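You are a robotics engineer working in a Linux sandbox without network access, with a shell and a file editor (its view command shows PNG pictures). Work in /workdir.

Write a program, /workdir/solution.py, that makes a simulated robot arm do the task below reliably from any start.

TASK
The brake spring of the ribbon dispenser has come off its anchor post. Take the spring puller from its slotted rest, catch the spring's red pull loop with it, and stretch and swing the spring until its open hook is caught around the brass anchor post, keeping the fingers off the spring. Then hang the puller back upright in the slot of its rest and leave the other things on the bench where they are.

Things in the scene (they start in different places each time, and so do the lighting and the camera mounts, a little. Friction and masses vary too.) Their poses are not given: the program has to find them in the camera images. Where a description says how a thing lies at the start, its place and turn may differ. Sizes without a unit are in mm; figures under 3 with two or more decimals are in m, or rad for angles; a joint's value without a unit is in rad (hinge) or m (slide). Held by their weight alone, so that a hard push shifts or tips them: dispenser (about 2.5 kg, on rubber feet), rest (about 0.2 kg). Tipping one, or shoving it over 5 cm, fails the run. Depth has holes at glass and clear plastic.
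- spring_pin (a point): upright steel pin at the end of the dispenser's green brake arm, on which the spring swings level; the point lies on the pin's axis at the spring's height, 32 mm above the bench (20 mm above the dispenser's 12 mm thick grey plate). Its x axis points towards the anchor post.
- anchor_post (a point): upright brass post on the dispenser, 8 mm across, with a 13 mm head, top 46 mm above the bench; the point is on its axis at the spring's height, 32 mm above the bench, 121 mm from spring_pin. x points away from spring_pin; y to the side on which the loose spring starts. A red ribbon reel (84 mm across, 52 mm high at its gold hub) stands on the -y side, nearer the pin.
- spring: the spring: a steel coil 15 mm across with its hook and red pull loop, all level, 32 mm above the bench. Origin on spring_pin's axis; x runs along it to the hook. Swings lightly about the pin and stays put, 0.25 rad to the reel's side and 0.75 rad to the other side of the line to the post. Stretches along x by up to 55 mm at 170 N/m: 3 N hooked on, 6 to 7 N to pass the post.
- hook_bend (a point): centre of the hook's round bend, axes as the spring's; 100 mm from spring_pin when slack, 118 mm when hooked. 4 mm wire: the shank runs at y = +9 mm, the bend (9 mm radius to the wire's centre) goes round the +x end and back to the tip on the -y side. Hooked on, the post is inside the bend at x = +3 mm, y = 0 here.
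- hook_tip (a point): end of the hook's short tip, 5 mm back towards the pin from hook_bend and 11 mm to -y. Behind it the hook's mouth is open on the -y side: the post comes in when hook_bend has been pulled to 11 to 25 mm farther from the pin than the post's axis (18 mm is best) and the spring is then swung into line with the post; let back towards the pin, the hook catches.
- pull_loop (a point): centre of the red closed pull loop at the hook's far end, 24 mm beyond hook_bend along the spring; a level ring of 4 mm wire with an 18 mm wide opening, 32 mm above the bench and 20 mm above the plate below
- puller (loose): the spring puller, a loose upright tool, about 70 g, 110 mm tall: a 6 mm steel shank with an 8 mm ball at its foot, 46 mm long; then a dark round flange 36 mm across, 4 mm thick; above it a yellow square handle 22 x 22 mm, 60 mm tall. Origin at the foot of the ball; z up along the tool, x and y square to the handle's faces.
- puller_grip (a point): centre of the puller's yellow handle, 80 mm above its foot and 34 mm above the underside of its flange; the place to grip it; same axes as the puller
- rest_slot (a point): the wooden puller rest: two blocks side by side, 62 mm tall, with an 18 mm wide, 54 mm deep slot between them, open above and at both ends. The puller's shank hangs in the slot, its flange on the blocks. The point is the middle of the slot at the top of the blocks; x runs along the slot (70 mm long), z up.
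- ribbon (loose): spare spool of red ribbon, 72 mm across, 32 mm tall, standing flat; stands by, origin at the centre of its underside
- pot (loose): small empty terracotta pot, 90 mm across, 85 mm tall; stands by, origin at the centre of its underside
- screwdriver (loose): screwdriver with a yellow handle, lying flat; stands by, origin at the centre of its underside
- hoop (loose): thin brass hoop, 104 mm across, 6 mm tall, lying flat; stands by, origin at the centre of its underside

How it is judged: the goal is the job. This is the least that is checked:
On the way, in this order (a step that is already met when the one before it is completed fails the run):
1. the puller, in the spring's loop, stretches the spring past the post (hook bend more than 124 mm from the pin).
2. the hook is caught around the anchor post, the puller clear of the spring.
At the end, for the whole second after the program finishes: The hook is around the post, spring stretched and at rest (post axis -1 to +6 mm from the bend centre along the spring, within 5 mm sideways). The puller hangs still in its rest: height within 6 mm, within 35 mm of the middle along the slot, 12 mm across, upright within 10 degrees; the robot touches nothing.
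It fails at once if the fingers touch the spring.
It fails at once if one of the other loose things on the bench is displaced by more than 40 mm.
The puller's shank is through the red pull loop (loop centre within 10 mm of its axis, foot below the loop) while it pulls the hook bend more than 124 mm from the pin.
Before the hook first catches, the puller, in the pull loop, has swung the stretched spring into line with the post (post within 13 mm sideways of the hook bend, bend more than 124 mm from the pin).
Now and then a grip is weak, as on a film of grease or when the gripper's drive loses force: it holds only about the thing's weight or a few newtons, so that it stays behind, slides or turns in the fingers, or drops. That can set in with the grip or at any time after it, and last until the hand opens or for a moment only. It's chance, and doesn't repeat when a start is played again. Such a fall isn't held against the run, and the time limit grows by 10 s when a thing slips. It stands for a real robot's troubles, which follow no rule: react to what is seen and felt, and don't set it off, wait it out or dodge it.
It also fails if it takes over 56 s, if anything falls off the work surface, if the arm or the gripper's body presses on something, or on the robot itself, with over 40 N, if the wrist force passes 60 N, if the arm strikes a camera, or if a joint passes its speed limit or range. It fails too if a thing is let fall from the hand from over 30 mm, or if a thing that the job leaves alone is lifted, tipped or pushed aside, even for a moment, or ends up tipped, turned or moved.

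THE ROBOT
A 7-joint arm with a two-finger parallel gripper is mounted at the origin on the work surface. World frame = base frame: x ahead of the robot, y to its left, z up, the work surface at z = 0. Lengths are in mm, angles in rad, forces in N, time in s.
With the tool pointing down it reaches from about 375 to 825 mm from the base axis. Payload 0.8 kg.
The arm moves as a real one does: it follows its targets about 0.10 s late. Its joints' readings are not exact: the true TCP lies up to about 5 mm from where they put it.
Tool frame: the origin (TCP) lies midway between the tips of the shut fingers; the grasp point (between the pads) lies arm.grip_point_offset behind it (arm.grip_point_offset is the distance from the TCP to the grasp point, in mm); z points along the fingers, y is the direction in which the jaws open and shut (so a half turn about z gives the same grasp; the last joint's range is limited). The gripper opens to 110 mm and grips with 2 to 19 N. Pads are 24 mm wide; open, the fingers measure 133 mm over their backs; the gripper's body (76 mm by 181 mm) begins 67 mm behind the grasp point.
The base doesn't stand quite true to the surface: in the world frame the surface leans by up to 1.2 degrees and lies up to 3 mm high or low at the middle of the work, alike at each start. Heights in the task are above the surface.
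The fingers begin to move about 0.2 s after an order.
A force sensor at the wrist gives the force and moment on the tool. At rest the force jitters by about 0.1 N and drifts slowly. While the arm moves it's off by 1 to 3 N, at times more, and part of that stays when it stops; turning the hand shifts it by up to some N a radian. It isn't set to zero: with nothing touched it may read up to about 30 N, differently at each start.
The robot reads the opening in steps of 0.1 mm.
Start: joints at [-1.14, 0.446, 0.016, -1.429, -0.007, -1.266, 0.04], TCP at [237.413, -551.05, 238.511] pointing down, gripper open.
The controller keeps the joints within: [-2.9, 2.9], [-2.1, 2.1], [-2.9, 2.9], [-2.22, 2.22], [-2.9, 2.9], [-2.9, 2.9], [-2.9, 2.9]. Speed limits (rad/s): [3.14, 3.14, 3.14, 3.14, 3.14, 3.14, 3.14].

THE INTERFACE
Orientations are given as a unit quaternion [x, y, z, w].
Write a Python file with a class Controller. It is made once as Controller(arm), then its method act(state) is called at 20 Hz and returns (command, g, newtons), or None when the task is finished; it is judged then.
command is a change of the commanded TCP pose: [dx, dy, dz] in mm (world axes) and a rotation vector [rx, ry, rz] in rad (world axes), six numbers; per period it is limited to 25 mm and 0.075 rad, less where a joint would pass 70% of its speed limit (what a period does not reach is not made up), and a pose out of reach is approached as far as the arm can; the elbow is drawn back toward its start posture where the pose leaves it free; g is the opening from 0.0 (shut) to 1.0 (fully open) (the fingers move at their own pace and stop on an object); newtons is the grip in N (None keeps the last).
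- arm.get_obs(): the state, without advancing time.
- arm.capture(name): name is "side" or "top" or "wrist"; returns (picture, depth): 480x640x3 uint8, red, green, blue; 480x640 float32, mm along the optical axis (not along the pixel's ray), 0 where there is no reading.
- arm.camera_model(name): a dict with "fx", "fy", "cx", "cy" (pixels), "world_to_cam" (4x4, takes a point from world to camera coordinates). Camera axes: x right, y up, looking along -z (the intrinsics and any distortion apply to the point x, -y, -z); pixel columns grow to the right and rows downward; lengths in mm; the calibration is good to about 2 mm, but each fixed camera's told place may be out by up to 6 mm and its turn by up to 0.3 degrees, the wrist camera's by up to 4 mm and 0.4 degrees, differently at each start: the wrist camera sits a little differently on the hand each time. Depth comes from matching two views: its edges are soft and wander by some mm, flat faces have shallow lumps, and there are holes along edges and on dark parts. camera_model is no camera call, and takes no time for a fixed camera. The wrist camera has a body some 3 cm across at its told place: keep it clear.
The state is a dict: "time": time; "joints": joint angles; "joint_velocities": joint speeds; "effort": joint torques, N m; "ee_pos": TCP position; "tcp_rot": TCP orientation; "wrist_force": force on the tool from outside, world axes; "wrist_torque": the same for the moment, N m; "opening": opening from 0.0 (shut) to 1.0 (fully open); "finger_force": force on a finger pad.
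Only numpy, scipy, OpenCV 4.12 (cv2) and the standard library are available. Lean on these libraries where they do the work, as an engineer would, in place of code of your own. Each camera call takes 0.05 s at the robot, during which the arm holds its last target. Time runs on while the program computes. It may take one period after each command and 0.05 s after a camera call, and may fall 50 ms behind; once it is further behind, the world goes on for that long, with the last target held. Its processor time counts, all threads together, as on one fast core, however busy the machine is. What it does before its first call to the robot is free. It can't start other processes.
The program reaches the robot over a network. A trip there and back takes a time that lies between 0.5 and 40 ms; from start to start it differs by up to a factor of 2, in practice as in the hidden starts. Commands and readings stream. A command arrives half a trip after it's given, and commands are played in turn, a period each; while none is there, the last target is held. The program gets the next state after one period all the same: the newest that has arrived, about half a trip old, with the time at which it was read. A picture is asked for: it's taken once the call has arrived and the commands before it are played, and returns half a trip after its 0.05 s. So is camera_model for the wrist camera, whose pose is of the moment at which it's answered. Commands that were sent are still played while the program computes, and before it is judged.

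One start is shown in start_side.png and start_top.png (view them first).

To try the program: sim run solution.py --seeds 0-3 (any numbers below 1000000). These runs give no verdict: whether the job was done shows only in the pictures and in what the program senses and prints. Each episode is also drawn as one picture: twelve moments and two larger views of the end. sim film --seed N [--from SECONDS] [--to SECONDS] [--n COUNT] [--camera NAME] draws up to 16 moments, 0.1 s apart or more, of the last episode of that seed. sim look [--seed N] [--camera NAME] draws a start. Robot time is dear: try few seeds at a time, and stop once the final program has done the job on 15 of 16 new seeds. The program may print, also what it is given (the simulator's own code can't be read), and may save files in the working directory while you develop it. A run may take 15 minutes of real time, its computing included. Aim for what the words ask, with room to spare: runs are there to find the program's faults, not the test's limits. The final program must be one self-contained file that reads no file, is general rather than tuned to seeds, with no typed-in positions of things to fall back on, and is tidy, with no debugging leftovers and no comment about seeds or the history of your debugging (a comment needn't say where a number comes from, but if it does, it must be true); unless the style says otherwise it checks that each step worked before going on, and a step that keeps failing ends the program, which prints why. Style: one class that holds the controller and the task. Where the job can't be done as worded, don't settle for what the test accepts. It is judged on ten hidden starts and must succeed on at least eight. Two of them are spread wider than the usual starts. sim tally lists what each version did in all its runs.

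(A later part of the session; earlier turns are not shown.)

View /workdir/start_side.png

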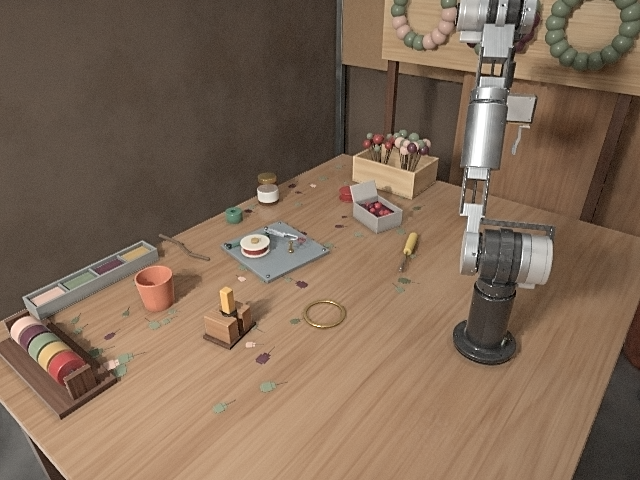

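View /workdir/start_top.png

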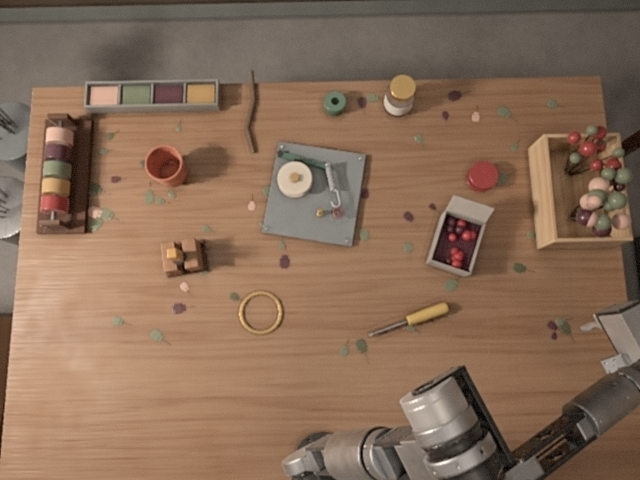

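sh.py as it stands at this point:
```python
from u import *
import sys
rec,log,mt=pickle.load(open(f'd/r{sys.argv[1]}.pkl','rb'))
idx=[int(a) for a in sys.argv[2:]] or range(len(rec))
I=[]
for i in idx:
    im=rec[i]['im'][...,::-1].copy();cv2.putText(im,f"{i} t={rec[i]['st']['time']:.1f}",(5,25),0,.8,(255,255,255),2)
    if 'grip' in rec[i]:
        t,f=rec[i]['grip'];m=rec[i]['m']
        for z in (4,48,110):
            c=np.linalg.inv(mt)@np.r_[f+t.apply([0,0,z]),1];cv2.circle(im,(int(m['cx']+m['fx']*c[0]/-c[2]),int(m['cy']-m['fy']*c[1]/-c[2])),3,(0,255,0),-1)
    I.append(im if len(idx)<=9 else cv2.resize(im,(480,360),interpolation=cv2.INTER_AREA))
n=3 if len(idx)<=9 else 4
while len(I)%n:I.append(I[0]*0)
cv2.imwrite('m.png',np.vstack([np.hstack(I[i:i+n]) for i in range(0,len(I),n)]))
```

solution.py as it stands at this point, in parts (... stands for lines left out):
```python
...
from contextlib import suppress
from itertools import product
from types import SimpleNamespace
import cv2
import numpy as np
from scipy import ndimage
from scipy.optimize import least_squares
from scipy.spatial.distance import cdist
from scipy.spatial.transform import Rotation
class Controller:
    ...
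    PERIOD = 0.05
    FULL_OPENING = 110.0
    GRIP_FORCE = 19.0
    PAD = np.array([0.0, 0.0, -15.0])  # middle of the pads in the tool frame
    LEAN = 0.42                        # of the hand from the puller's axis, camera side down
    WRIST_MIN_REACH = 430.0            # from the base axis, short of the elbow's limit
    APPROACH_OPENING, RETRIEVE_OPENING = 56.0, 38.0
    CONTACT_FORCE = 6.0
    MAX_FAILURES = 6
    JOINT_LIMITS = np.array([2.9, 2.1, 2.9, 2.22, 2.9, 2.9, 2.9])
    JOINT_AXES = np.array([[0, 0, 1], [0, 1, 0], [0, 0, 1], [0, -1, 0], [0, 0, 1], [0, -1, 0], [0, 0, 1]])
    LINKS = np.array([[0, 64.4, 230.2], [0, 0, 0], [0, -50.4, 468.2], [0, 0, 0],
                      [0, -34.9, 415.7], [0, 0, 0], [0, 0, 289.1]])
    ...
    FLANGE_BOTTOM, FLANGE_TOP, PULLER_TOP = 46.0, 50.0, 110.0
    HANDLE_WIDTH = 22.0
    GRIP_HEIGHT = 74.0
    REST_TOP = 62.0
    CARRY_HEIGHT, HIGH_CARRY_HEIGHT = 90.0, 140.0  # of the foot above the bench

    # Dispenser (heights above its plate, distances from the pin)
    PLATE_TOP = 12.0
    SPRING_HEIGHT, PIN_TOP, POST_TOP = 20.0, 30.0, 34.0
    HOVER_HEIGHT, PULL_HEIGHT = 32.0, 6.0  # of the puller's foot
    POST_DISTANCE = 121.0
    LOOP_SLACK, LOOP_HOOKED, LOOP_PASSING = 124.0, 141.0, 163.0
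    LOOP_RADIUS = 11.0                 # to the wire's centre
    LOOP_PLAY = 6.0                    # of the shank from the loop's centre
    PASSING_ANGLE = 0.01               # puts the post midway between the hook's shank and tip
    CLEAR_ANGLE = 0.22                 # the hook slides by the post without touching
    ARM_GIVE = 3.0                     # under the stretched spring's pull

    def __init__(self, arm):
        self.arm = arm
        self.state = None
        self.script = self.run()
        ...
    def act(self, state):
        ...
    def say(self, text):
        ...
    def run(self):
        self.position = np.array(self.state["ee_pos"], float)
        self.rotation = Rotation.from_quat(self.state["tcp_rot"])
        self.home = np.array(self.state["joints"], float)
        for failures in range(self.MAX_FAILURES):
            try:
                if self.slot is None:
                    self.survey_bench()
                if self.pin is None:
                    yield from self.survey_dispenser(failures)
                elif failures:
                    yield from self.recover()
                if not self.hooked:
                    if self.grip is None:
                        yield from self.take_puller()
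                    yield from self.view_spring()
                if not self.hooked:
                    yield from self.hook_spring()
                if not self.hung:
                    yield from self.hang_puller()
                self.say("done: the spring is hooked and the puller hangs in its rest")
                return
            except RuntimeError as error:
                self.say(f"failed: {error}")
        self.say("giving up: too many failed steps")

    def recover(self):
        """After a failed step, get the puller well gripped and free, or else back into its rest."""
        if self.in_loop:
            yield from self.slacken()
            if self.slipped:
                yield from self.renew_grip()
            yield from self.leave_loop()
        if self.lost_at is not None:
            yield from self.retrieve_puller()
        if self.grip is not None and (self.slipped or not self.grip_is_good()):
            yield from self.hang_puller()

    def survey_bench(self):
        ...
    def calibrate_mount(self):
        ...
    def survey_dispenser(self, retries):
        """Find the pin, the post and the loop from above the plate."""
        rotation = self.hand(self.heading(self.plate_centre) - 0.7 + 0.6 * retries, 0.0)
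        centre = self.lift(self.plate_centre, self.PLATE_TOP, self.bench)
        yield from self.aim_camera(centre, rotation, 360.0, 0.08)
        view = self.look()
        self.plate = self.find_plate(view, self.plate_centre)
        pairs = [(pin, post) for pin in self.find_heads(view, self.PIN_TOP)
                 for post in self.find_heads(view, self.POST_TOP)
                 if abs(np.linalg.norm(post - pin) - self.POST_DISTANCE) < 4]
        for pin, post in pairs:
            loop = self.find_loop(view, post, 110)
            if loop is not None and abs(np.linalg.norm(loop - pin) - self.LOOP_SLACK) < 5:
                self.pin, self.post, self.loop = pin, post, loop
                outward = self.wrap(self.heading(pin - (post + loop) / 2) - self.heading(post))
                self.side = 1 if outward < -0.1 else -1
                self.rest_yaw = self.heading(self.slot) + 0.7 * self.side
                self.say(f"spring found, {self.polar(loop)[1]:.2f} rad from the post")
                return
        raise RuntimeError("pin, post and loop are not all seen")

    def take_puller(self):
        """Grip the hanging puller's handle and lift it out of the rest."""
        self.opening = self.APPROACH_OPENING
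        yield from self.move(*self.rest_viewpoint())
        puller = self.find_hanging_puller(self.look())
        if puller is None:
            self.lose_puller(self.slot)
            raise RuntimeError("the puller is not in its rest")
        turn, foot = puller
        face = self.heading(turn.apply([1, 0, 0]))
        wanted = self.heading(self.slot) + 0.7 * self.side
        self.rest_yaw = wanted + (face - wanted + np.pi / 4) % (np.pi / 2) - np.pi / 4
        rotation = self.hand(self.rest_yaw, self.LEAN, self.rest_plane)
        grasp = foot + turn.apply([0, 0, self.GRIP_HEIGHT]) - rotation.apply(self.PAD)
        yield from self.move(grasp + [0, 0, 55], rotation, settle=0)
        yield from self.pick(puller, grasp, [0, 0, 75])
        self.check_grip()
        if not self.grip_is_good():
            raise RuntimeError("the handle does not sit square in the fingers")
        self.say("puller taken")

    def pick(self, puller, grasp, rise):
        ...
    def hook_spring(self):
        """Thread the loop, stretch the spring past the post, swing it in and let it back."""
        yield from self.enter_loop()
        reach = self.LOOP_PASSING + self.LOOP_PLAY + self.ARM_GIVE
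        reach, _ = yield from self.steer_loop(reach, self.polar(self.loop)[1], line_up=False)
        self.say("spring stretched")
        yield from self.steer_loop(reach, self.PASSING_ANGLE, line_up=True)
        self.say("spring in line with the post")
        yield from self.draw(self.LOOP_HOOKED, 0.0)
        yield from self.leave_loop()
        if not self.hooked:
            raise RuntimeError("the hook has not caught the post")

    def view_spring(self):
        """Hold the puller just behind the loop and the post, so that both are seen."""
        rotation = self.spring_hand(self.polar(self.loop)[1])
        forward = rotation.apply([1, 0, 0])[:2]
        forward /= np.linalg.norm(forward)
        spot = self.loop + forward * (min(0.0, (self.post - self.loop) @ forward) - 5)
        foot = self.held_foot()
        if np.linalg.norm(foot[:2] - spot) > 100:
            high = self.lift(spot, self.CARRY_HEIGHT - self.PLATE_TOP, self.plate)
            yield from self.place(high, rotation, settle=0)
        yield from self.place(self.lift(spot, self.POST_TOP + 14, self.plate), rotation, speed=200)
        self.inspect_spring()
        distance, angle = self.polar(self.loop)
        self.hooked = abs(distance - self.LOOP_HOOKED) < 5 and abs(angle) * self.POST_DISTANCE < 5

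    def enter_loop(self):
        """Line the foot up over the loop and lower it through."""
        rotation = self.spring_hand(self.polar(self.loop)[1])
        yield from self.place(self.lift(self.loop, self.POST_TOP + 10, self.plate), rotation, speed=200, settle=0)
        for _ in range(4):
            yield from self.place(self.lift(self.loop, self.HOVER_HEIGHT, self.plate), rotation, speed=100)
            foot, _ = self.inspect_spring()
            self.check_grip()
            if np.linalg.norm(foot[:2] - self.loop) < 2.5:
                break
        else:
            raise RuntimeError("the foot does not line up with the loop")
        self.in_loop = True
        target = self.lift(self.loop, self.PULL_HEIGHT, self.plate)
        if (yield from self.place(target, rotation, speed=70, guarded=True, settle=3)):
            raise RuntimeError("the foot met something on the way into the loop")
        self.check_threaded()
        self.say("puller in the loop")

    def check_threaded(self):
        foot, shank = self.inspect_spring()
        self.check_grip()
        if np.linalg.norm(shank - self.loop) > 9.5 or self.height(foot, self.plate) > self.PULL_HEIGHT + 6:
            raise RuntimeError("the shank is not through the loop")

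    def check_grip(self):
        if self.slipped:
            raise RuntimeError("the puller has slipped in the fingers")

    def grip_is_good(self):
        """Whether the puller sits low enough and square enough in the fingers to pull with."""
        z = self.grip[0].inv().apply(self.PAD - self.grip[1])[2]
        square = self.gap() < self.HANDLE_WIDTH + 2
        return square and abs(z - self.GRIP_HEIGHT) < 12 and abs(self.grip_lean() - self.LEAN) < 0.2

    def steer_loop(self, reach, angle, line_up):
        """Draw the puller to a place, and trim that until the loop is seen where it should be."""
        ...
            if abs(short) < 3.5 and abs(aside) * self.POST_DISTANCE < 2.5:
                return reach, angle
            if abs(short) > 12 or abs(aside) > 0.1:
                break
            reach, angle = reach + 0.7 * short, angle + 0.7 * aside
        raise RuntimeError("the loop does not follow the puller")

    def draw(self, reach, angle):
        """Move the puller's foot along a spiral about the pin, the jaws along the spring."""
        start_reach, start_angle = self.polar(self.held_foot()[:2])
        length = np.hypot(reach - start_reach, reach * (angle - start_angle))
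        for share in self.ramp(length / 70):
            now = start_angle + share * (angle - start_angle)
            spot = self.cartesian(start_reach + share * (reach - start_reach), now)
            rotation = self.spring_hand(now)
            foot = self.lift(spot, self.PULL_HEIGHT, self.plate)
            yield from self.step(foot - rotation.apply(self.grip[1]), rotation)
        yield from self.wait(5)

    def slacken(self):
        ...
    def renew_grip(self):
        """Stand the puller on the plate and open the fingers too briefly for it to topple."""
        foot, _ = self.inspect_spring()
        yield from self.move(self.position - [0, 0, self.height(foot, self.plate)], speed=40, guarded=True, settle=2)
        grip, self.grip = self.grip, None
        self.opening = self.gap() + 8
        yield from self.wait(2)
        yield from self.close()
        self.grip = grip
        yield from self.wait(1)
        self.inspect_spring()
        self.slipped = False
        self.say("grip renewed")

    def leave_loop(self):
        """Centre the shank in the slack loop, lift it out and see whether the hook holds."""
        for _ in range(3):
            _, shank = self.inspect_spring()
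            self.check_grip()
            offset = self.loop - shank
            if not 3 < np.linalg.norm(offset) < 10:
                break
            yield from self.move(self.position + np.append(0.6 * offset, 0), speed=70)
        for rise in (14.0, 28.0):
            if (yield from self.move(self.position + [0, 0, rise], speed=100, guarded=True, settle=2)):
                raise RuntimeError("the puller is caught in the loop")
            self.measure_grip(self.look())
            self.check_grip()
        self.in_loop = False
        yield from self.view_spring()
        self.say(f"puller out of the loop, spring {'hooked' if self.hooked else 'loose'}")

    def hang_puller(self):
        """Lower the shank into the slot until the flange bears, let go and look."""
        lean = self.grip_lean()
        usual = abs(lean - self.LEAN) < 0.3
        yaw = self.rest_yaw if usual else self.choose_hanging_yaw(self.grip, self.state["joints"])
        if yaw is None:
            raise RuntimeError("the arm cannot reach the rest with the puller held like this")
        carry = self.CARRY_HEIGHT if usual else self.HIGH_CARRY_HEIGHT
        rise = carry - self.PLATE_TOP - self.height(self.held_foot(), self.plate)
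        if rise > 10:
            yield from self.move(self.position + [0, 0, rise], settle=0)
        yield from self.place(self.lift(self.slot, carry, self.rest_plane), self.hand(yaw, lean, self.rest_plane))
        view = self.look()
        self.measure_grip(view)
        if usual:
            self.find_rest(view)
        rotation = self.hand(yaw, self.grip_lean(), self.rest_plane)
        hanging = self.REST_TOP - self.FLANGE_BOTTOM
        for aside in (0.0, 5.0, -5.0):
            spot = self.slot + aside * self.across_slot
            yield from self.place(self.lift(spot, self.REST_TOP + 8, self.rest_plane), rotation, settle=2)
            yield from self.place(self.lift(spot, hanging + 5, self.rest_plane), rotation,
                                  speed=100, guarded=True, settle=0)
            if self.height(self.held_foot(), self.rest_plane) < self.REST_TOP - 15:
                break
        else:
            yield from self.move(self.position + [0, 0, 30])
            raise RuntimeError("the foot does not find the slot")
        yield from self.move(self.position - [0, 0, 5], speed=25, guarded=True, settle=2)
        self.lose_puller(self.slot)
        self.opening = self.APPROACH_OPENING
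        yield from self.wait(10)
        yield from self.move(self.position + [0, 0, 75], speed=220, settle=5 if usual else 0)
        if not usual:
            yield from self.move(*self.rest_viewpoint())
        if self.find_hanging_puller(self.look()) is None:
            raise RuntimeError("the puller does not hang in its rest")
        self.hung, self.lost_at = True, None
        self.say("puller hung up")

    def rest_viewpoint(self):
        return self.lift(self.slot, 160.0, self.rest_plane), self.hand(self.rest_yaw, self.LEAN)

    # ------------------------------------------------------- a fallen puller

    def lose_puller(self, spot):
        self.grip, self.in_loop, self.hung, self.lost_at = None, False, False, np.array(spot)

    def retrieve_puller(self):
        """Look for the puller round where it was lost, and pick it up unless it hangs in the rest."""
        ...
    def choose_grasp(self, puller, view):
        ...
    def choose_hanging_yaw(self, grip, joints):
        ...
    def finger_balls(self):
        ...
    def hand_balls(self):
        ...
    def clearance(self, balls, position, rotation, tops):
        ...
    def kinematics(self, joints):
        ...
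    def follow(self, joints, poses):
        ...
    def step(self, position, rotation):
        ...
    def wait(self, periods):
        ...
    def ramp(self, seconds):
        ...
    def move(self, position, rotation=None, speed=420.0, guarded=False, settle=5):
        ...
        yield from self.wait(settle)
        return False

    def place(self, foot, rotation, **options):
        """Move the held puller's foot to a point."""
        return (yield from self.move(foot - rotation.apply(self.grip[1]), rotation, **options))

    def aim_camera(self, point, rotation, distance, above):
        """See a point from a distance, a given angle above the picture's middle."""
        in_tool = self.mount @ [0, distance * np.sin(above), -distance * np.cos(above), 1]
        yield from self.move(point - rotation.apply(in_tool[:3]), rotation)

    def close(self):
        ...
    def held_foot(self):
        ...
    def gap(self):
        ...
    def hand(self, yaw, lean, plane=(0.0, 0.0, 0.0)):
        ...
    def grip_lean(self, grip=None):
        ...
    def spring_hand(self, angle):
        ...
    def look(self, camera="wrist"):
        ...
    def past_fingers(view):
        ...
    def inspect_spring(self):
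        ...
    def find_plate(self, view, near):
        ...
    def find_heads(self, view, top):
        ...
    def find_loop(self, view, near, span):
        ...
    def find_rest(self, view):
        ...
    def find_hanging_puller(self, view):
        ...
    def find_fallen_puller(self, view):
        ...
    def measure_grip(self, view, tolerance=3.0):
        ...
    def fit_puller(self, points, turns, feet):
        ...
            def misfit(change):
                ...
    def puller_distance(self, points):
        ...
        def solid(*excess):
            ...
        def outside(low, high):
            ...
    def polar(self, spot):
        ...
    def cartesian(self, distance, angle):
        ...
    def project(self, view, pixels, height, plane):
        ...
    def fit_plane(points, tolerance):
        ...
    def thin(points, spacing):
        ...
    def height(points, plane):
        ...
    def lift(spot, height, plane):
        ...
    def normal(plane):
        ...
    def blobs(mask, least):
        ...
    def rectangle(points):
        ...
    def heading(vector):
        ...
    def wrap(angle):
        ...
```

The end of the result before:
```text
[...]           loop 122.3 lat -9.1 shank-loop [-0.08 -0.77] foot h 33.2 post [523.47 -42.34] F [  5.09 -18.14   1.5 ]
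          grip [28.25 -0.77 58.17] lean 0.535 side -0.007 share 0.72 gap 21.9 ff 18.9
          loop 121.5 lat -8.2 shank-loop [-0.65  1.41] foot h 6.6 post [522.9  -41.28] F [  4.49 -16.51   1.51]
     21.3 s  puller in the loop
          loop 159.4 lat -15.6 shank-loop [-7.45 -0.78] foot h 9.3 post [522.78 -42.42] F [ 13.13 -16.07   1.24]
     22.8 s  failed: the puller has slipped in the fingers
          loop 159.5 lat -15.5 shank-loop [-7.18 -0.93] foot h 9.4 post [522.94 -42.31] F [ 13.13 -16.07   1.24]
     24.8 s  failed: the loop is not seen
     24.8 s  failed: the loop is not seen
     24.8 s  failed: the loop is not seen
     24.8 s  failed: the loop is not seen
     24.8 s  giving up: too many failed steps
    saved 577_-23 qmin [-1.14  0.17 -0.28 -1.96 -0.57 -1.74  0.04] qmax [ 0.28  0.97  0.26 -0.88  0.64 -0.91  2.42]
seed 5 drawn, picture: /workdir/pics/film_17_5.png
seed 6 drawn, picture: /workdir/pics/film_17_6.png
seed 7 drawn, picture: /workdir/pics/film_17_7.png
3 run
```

```bash
cd /workdir; python3 sh.py 577_-23 2 4 5 6 7 8 9 10 12
```

View /workdir/m.png

View /workdir/pics/film_17_5.png

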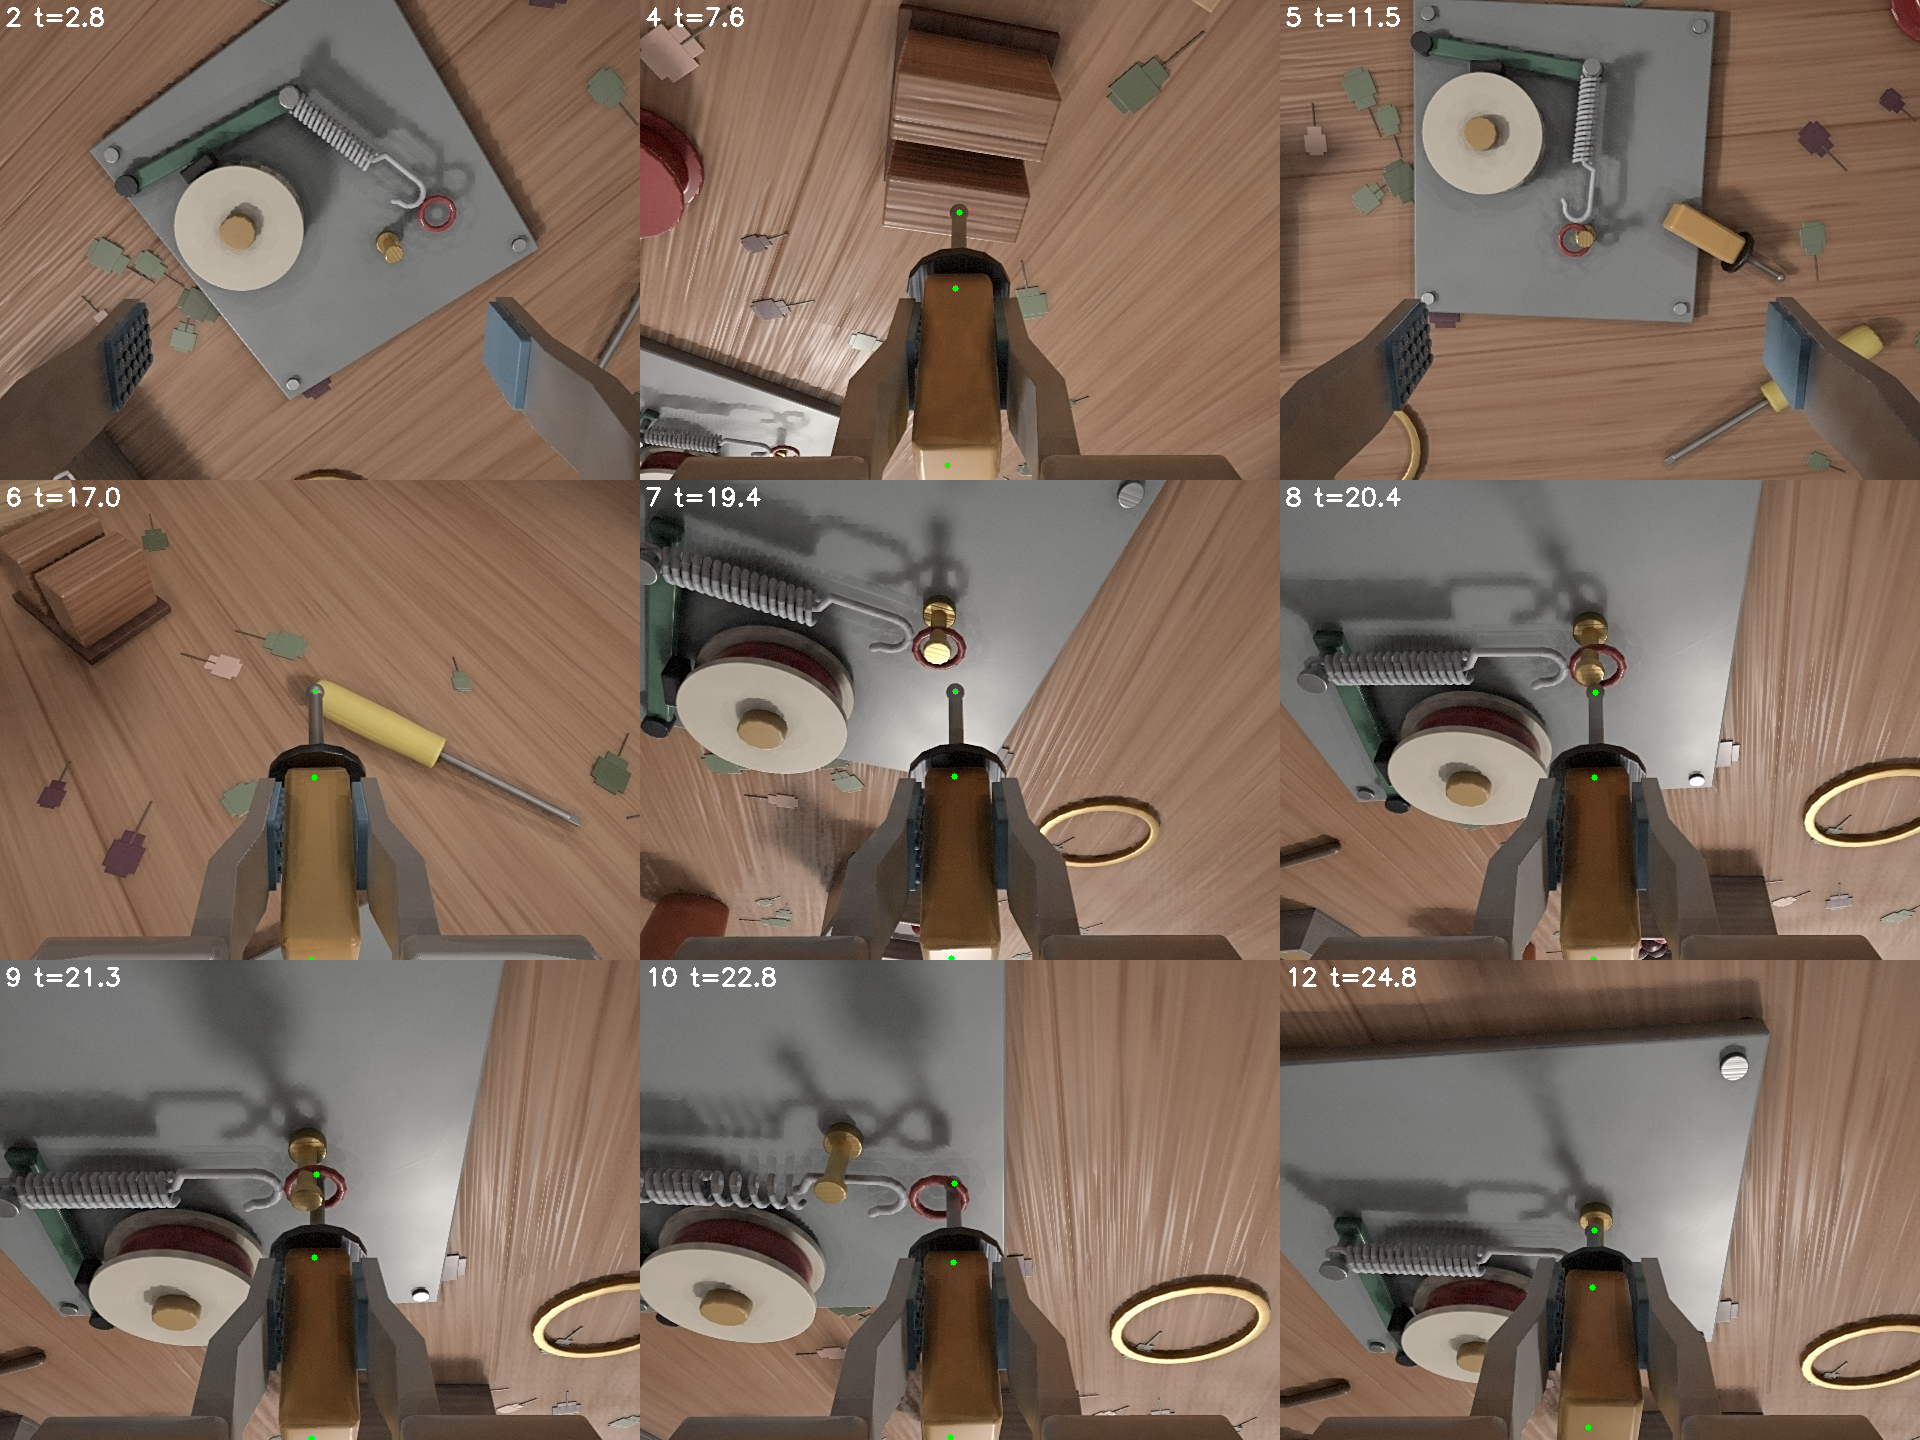

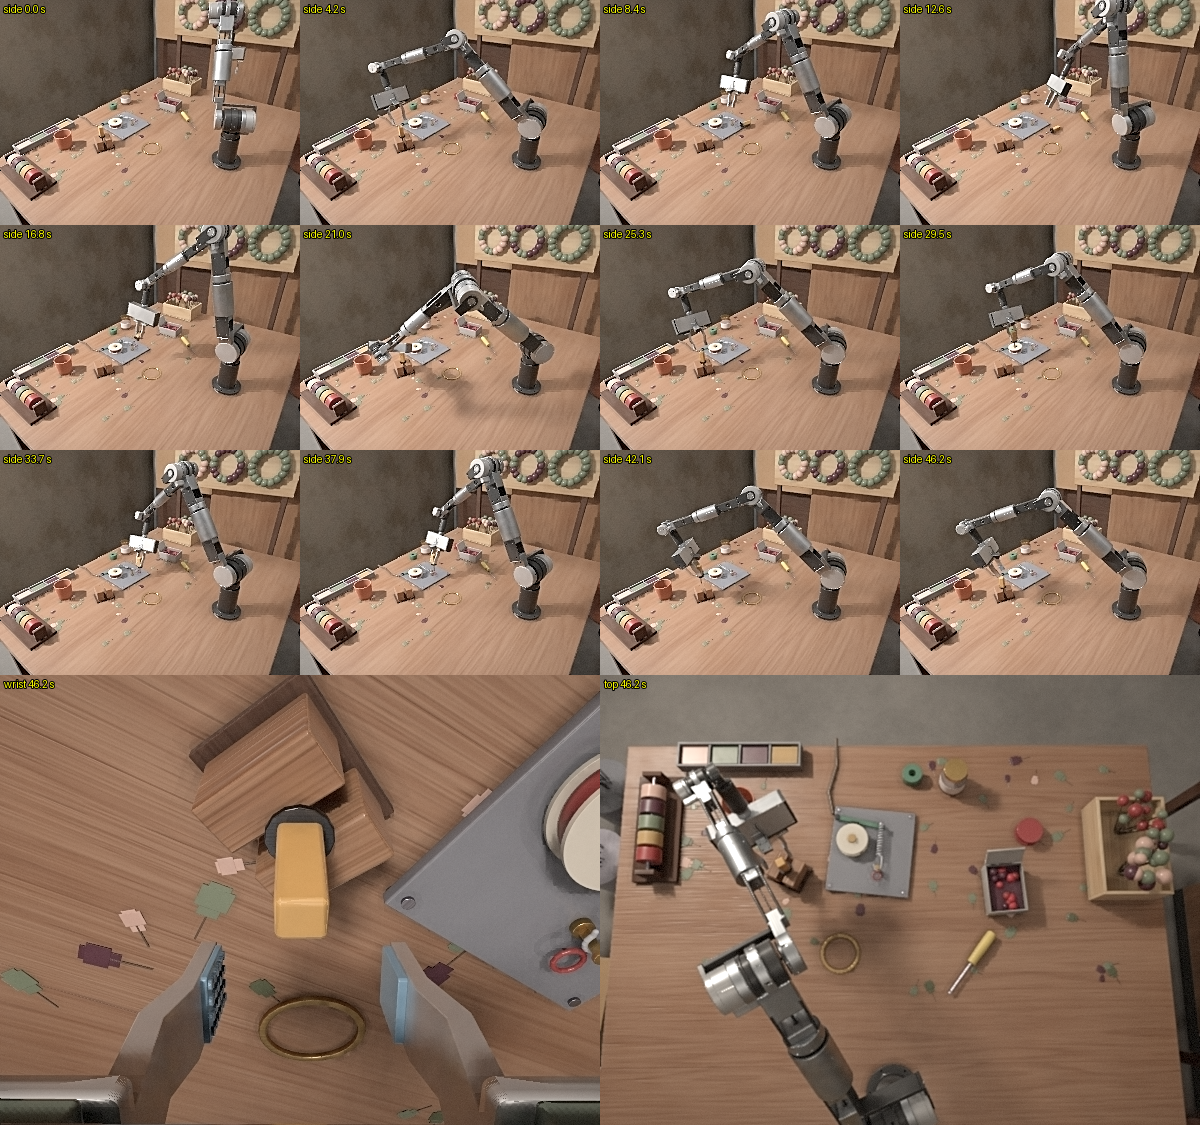

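```bash
cd /workdir; cat > p6.py <<'E'
exec(open('ed.py').read())
rep("    CLEAR_ANGLE = 0.22 ","    HOOK_THROAT = 84.0                 # the open stretch of the slack hook, behind its tip\n    CLEAR_ANGLE = 0.22 ")
rep('''        yield from self.enter_loop()
''','''        if self.polar(self.loop)[1] < 0.14 and self.polar(self.loop)[0] < self.LOOP_SLACK + 6:
            yield from self.nudge_spring()
        yield from self.enter_loop()
''')
rep("self.steer_loop(reach, self.polar(self.loop)[1], line_up=False)","self.steer_loop(reach, max(self.polar(self.loop)[1], self.CLEAR_ANGLE), line_up=False)")
rep('''    def enter_loop(self):''','''    def nudge_spring(self):
        """Push a slack spring that lies too near the post aside, with the shank in the hook's throat."""
        angle = self.polar(self.loop)[1]
        spot, rotation = self.cartesian(self.HOOK_THROAT, angle - 0.05), self.spring_hand(angle)
        yield from self.place(self.lift(spot, self.VIEW_HEIGHT, self.plate), rotation, speed=200)
        blocked = yield from self.place(self.lift(spot, self.PULL_HEIGHT + 3, self.plate), rotation,
                                        speed=70, guarded=True, settle=2)
        try:
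            if not blocked:
                yield from self.draw(self.HOOK_THROAT, self.CLEAR_ANGLE + 0.15, speed=40)
                yield from self.draw(self.HOOK_THROAT, self.CLEAR_ANGLE + 0.06)
        except RuntimeError:
            if self.grip is None:
                raise
        yield from self.move(self.position + [0, 0, self.VIEW_HEIGHT - self.PULL_HEIGHT], speed=100, settle=0)
        yield from self.view_spring()
        if self.polar(self.loop)[1] < 0.14:
            raise RuntimeError("the spring does not swing clear of the post")
        self.say("spring pushed clear of the post")

    def enter_loop(self):''')
rep('''        try:
            if not blocked:
                yield from self.draw(self.HOOK_THROAT, self.CLEAR_ANGLE + 0.15, speed=40)
                yield from self.draw(self.HOOK_THROAT, self.CLEAR_ANGLE + 0.06)
        except RuntimeError:
            if self.grip is None:
                raise
''','''        if not blocked:
            yield from self.draw(self.HOOK_THROAT, self.CLEAR_ANGLE + 0.15, speed=40)
            yield from self.draw(self.HOOK_THROAT, self.CLEAR_ANGLE + 0.06)
''')
rep("self.polar(self.loop)[1] < 0.14 and","self.polar(self.loop)[1] < self.ENTRY_ANGLE and")
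rep("self.polar(self.loop)[1] < 0.14:","self.polar(self.loop)[1] < self.ENTRY_ANGLE:")
rep("    CLEAR_ANGLE = 0.22 ","    ENTRY_ANGLE = 0.14                 # the least at which the foot gets by the post's head\n    CLEAR_ANGLE = 0.22 ")
rep("    HOVER_HEIGHT, PULL_HEIGHT = 32.0, 6.0  # of the puller's foot","    VIEW_HEIGHT, HOVER_HEIGHT, PULL_HEIGHT = 48.0, 32.0, 6.0  # of the puller's foot")
rep('''        foot = self.held_foot()
        if np.linalg.norm(foot[:2] - spot) > 100:
            high = self.lift(spot, self.CARRY_HEIGHT - self.PLATE_TOP, self.plate)
            yield from self.place(high, rotation, settle=0)
        yield from self.place(self.lift(spot, self.POST_TOP + 14, self.plate), rotation, speed=200)
''','''        foot = self.held_foot()
        if np.linalg.norm(foot[:2] - spot) > 110 or self.height(foot, self.plate) < self.POST_TOP + 4:
            yield from self.carry(spot, rotation, self.CARRY_HEIGHT, settle=0)
        yield from self.place(self.lift(spot, self.VIEW_HEIGHT, self.plate), rotation, speed=200)
''')
rep("self.POST_TOP + 10, self.plate), rotation, speed=200","self.VIEW_HEIGHT - 4, self.plate), rotation, speed=200")
rep('''    def aim_camera(''','''    def carry(self, spot, rotation, least_height, settle=5):
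        """Take the puller over a spot, its foot at some height and clear of the things on the way."""
        start = self.held_foot()
        on_way = cdist(self.clutter[:, :2], np.linspace(start[:2], spot, 20)).min(axis=1) < 45
        height = max(least_height, self.height(self.clutter[on_way], self.bench).max(initial=0) + 25)
        goal = self.lift(spot, height - self.PLATE_TOP, self.plate)
        rise = self.height(goal, self.plate) - self.height(start, self.plate)
        if rise > 10:
            yield from self.move(self.position + [0, 0, rise], settle=0)
        yield from self.place(goal, rotation, settle=settle)

    def aim_camera(''')
fn('hang_puller','''
    def hang_puller(self):
        """Lower the shank into the slot until the flange bears, let go and look."""
        yaw = self.rest_yaw
        askew = abs(self.grip_lean() - self.LEAN) > 0.3
        if askew:
            yaw = self.choose_hanging_yaw(self.grip, self.state["joints"])
            if yaw is None:
                raise RuntimeError("the arm cannot reach the rest with the puller held like this")
        spot = self.held_foot()[:2]
        if askew or np.linalg.norm(spot - self.slot) > 20 or abs((spot - self.slot) @ self.across_slot) > 4:
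            height = self.HIGH_CARRY_HEIGHT if askew else self.CARRY_HEIGHT
            yield from self.carry(self.slot, self.hand(yaw, self.grip_lean(), self.rest_plane), height)
            view = self.look()
            self.measure_grip(view)
            if not askew:
                with suppress(RuntimeError):
                    self.find_rest(view)
            spot = self.slot
        yield from self.lower_into_slot(spot, self.hand(yaw, self.grip_lean(), self.rest_plane))
        self.lose_puller(self.slot)
        self.opening = self.APPROACH_OPENING
        yield from self.wait(10)
        yield from self.move(self.position + [0, 0, 75], speed=220, settle=0 if askew else 5)
        if askew:
            yield from self.move(*self.rest_viewpoint())
        if self.find_hanging_puller(self.look()) is None:
            raise RuntimeError("the puller does not hang in its rest")
        self.hung, self.lost_at = True, None
        self.say("puller hung up")

    def lower_into_slot(self, spot, rotation):
        """Feel the foot's way in, trying to either side if it lands on a block."""
        hanging = self.REST_TOP - self.FLANGE_BOTTOM
        entry = min(self.REST_TOP + 8, self.height(self.held_foot(), self.rest_plane))
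        for aside in (0.0, 5.0, -5.0):
            goal = self.lift(spot + aside * self.across_slot, hanging, self.rest_plane)
            yield from self.place(goal + [0, 0, entry - hanging], rotation, settle=2)
            yield from self.place(goal + [0, 0, 5], rotation, speed=100, guarded=True, settle=0)
            if self.height(self.held_foot(), self.rest_plane) < self.REST_TOP - 15:
                yield from self.place(goal, rotation, speed=25, guarded=True, settle=2)
                return
        yield from self.move(self.position + [0, 0, 30])
        raise RuntimeError("the foot does not find the slot")
''')
rep('''        face = self.heading(turn.apply([1, 0, 0]))
        wanted = self.heading(self.slot) + 0.7 * self.side
        self.rest_yaw = wanted + (face - wanted + np.pi / 4) % (np.pi / 2) - np.pi / 4
        rotation = self.hand(self.rest_yaw, self.LEAN, self.rest_plane)
        grasp = foot + turn.apply([0, 0, self.GRIP_HEIGHT]) - rotation.apply(self.PAD)
''','''        handle = foot + turn.apply([0, 0, self.GRIP_HEIGHT])
        face = (self.heading(turn.apply([1, 0, 0])) - self.easy_rest_yaw()) % (np.pi / 2)
        options = []
        for change in (face, face - np.pi / 2):
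            rotation = self.hand(self.easy_rest_yaw() + change, self.LEAN, self.rest_plane)
            grasp = handle - rotation.apply(self.PAD)
            room = min(25.0, self.clearance(self.hand_balls(), grasp, rotation, self.clutter))
            options.append((room, -abs(change), self.easy_rest_yaw() + change, grasp, rotation))
        *_, self.rest_yaw, grasp, rotation = max(options, key=lambda option: option[:2])
''')
rep("self.rest_yaw = self.heading(self.slot) + 0.7 * self.side","self.rest_yaw = self.easy_rest_yaw()")
rep('''    def rest_viewpoint(''','''    def easy_rest_yaw(self):
        """A yaw at the rest from which the hand turns little on its way to the spring."""
        return (self.heading(self.slot) + self.heading(self.post) + self.side) / 2

    def rest_viewpoint(''')
fn('check_grip','''
    def check_grip(self):
        if self.state["finger_force"] < 0.4 * self.GRIP_FORCE or self.gap() > self.HANDLE_WIDTH + 4:
            self.slipped = True
        if self.slipped:
            raise RuntimeError("the puller is slipping in the fingers")
''')
rep("    def draw(self, reach, angle):","    def draw(self, reach, angle, speed=70.0):")
rep("self.ramp(length / 70)","self.ramp(length / speed)")
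rep('''            yield from self.step(foot - rotation.apply(self.grip[1]), rotation)
''','''            yield from self.step(foot - rotation.apply(self.grip[1]), rotation)
            self.check_grip()
''')
rep('''        self.inspect_spring()
        distance, angle = self.polar(self.loop)
        if distance < self.LOOP_SLACK + 3:
            return
''','''        _, shank = self.inspect_spring(need_loop=False)
        distance, angle = self.polar(self.loop)
        if distance < self.LOOP_SLACK + 3 or np.linalg.norm(shank - self.loop) > 12:
            return
''')
rep('''        foot, _ = self.inspect_spring()
        yield from self.move(self.position - [0, 0, self.height(foot, self.plate)], speed=40, guarded=True, settle=2)
''','''        foot, _ = self.inspect_spring(need_loop=False)
        down = min(self.height(foot, self.plate), self.height(self.position, self.plate) - self.POST_TOP - 12)
        yield from self.move(self.position - [0, 0, down], speed=40, guarded=True, settle=2)
''')
rep('''        yield from self.wait(1)
        self.inspect_spring()
''','''        yield from self.wait(1)
        self.measure_grip(self.look())
''')
rep('''            _, shank = self.inspect_spring()
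            self.check_grip()
            offset''','''            _, shank = self.inspect_spring(need_loop=False)
            self.check_grip()
            offset''')
fn('inspect_spring','''
    def inspect_spring(self, need_loop=True):
        """Measure grip, plate, post and loop in one picture; return the foot and the shank's place
        at the spring's height. A hidden loop, where that is allowed, is taken to be on the shank."""
        view = self.look()
        self.measure_grip(view)
        self.plate = self.find_plate(view, self.post)
        for post in self.find_heads(view, self.POST_TOP):
            if np.linalg.norm(post - self.post) < 10:
                self.pin, self.post = self.pin + post - self.post, post
        foot = view.tool[:3, :3] @ self.grip[1] + view.tool[:3, 3]
        axis = view.tool[:3, :3] @ self.grip[0].apply([0, 0, 1])
        shank = (foot + axis * (self.SPRING_HEIGHT - self.height(foot, self.plate)) / axis[2])[:2]
        loop = self.find_loop(view, self.post, 110)
        if loop is None and need_loop:
            raise RuntimeError("the loop is not seen")
        self.loop = shank if loop is None else loop
        return foot, shank
''')
rep('''        spot = self.loop + forward * (min(0.0, (self.post - self.loop) @ forward) - 5)''','''        spot = self.loop + forward * (min(0.0, (self.post - self.loop) @ forward) - 12)''')
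open('solution.py','w').write(s)
E
python3 p6.py; (cat solution.py dbg.txt; echo "INJECT=drop('puller taken',0.7)") > dev.py; sim run dev.py --seeds 7 | grep -v '^ *grip.*side.*share 0.[789]';  (cat solution.py dbg.txt; echo "INJECT=weak('spring stretched',0.4)") > dev.py; sim run dev.py --seeds 8-9
```

```text
seed 7: ran (37.59 s, 0.73 s of it while the program computed)
  peaks (forces smoothed over 0.04 s; joint_speed as a share of its limit): {'wrist_N': 7.14, 'joint_speed': 0.56}
  printed:
      2.7 s  spring found, 0.32 rad from the post
          rest [ 521.2  -440.59] [-0.28  0.96]
      8.7 s  puller taken
          ! 9.82 gap 37.6 ff 0.0
          ! 10.22 gap 13.8 ff 0.0
     10.2 s  failed: the puller has left the fingers
     11.9 s  fallen puller found
          fallen foot [ 505.23 -266.3    26.36] axis [ 0.38  0.92 -0.1 ] x [-0.02 -0.1  -0.99]
          cpu 0.21
          grasp [ 531.54 -203.65   15.68] z [-0.23 -0.6  -0.77] x [-0.31 -0.7   0.64]
     16.8 s  puller picked up
          rest [ 521.95 -440.07] [-0.29  0.96]
     24.1 s  puller hung up
          rest [ 521.8  -440.35] [-0.29  0.96]
     27.4 s  puller taken
          loop 122.5 lat 38.2 shank-loop [-8.   48.87] foot h 49.1 post [523.31 -41.76] F [  5.33 -17.75   1.68]
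          loop 123.0 lat 38.2 shank-loop [2.1  0.51] foot h 32.7 post [523.31 -41.76] F [  5.03 -17.7    1.41]
          loop 122.2 lat 38.6 shank-loop [-1.2  -0.26] foot h 6.0 post [523.31 -41.76] F [  5.26 -17.62   1.53]
     32.1 s  puller in the loop
          loop 162.1 lat 39.0 shank-loop [-7.31 -0.9 ] foot h 7.5 post [523.15 -42.46] F [ 12.31 -16.66   0.37]
     33.6 s  spring stretched
          loop 160.9 lat 3.5 shank-loop [-7.55  1.2 ] foot h 7.7 post [522.92 -42.16] F [ 12.22 -18.97   0.38]
     35.1 s  spring in line with the post
    Traceback (most recent call last):
      File "/workdir/dev.py", line 961, in act
        r=super().act(st)
      File "/workdir/dev.py", line 80, in act
        command = next(self.script, None)
      File "/workdir/dev.py", line 107, in run
        yield from self.hook_spring()
      File "/workdir/dev.py", line 244, in hook_spring
        yield from self.leave_loop()
      File "/workdir/dev.py", line 376, in leave_loop
        _, shank = self.inspect_spring(need_loop=False)
                   ~~~~~~~~~~~~~~~~~~~^^^^^^^^^^^^^^^^^
    TypeError: Controller.inspect_spring() got an unexpected keyword argument 'need_loop'
    saved 577_-23 qmin [-1.14  0.23 -0.45 -1.93 -0.76 -1.89 -0.96] qmax [ 0.28  1.18  0.26 -0.82  0.53 -0.87  2.26]
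seed 7 drawn, picture: /workdir/pics/film_18_7.png
1 run
seed 8: ran (14.33 s, 0.29 s of it while the program computed)
  peaks (forces smoothed over 0.04 s; joint_speed as a share of its limit): {'wrist_N': 6.31, 'joint_speed': 0.21}
  printed:
      2.9 s  spring found, 0.51 rad from the post
          rest [509.92 357.74] [0.39 0.92]
          grip [29.59  0.45 52.43] lean 0.413 side 0.011 share 0.97 gap 21.9 ff 14.6
      7.3 s  puller taken
          grip [29.47  0.56 52.45] lean 0.411 side 0.011 share 0.93 gap 21.9 ff 14.6
          loop 123.3 lat 60.8 shank-loop [-41.91  55.77] foot h 48.2 post [572.94 -57.5 ] F [ 0.23  0.99 13.79]
          grip [29.59  0.62 52.49] lean 0.412 side 0.011 share 0.88 gap 21.9 ff 14.6
          loop 123.3 lat 60.3 shank-loop [ 1.69 -0.71] foot h 33.6 post [572.94 -57.5 ] F [ 0.52  1.02 14.57]
          grip [29.65  0.62 52.42] lean 0.413 side 0.011 share 0.86 gap 21.9 ff 14.6
          loop 122.7 lat 60.7 shank-loop [-0.98 -0.6 ] foot h 6.1 post [572.94 -57.5 ] F [ 0.29  0.89 13.9 ]
     11.5 s  puller in the loop
          grip [29.52 -3.64 53.99] lean 0.400 side 0.063 share 0.91 gap 23.0 ff 14.6
          loop 159.2 lat 60.0 shank-loop [-6.13 -3.91] foot h 6.3 post [573.4  -58.42] F [ 5.49  4.53 14.33]
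     12.9 s  failed: the puller is slipping in the fingers
    Traceback (most recent call last):
      File "/workdir/dev.py", line 961, in act
        r=super().act(st)
      File "/workdir/dev.py", line 80, in act
        command = next(self.script, None)
      File "/workdir/dev.py", line 101, in run
        yield from self.recover()
      File "/workdir/dev.py", line 119, in recover
        yield from self.slacken()
      File "/workdir/dev.py", line 345, in slacken
        _, shank = self.inspect_spring(need_loop=False)
                   ~~~~~~~~~~~~~~~~~~~^^^^^^^^^^^^^^^^^
    TypeError: Controller.inspect_spring() got an unexpected keyword argument 'need_loop'
    saved 619_-27 qmin [-1.14  0.27  0.01 -1.7  -0.12 -1.52  0.04] qmax [ 0.36  0.77  0.4  -1.23  0.27 -1.17  0.9 ]
seed 9: ran (14.63 s, 0.3 s of it while the program computed)
  peaks (forces smoothed over 0.04 s; joint_speed as a share of its limit): {'wrist_N': 7.01, 'joint_speed': 0.39}
  printed:
      3.0 s  spring found, 0.46 rad from the post
          rest [ 417.16 -267.25] [0.47 0.88]
          grip [31.92  0.37 54.35] lean 0.396 side -0.003 share 0.97 gap 21.9 ff 19.0
      7.7 s  puller taken
          grip [31.65  0.15 54.57] lean 0.392 side -0.001 share 0.92 gap 21.9 ff 19.0
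          loop 122.8 lat 54.4 shank-loop [-33.93  55.74] foot h 49.0 post [586.44 -16.56] F [ -9.56  -6.23 -15.4 ]
          grip [31.89 -0.05 54.4 ] lean 0.395 side 0.012 share 0.89 gap 21.9 ff 19.0
          loop 123.0 lat 53.7 shank-loop [ 2.49 -0.84] foot h 34.3 post [586.44 -16.56] F [ -9.8   -6.25 -15.05]
          grip [32.   0.4 54.4] lean 0.396 side 0.014 share 0.87 gap 21.9 ff 19.0
          loop 122.3 lat 53.8 shank-loop [-1.33 -1.03] foot h 6.2 post [586.44 -16.56] F [ -9.59  -6.6  -14.92]
     11.4 s  puller in the loop
          grip [31.62  0.27 54.49] lean 0.391 side 0.015 share 0.89 gap 21.9 ff 19.0
          loop 161.6 lat 52.9 shank-loop [-5.99 -3.38] foot h 7.5 post [586.25 -17.58] F [ -4.2   -2.89 -15.92]
     12.8 s  spring stretched
     13.3 s  failed: the puller is slipping in the fingers
    Traceback (most recent call last):
      File "/workdir/dev.py", line 961, in act
        r=super().act(st)
      File "/workdir/dev.py", line 80, in act
        command = next(self.script, None)
      File "/workdir/dev.py", line 101, in run
        yield from self.recover()
      File "/workdir/dev.py", line 119, in recover
        yield from self.slacken()
      File "/workdir/dev.py", line 345, in slacken
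        _, shank = self.inspect_spring(need_loop=False)
                   ~~~~~~~~~~~~~~~~~~~^^^^^^^^^^^^^^^^^
    TypeError: Controller.inspect_spring() got an unexpected keyword argument 'need_loop'
    saved 638_20 qmin [-1.14  0.25  0.02 -1.72 -0.14 -1.48 -0.12] qmax [-0.1   0.72  0.28 -1.36  0.27 -1.17  0.84]
seed 8 drawn, picture: /workdir/pics/film_20_8.png
seed 9 drawn, picture: /workdir/pics/film_20_9.png
2 run
```

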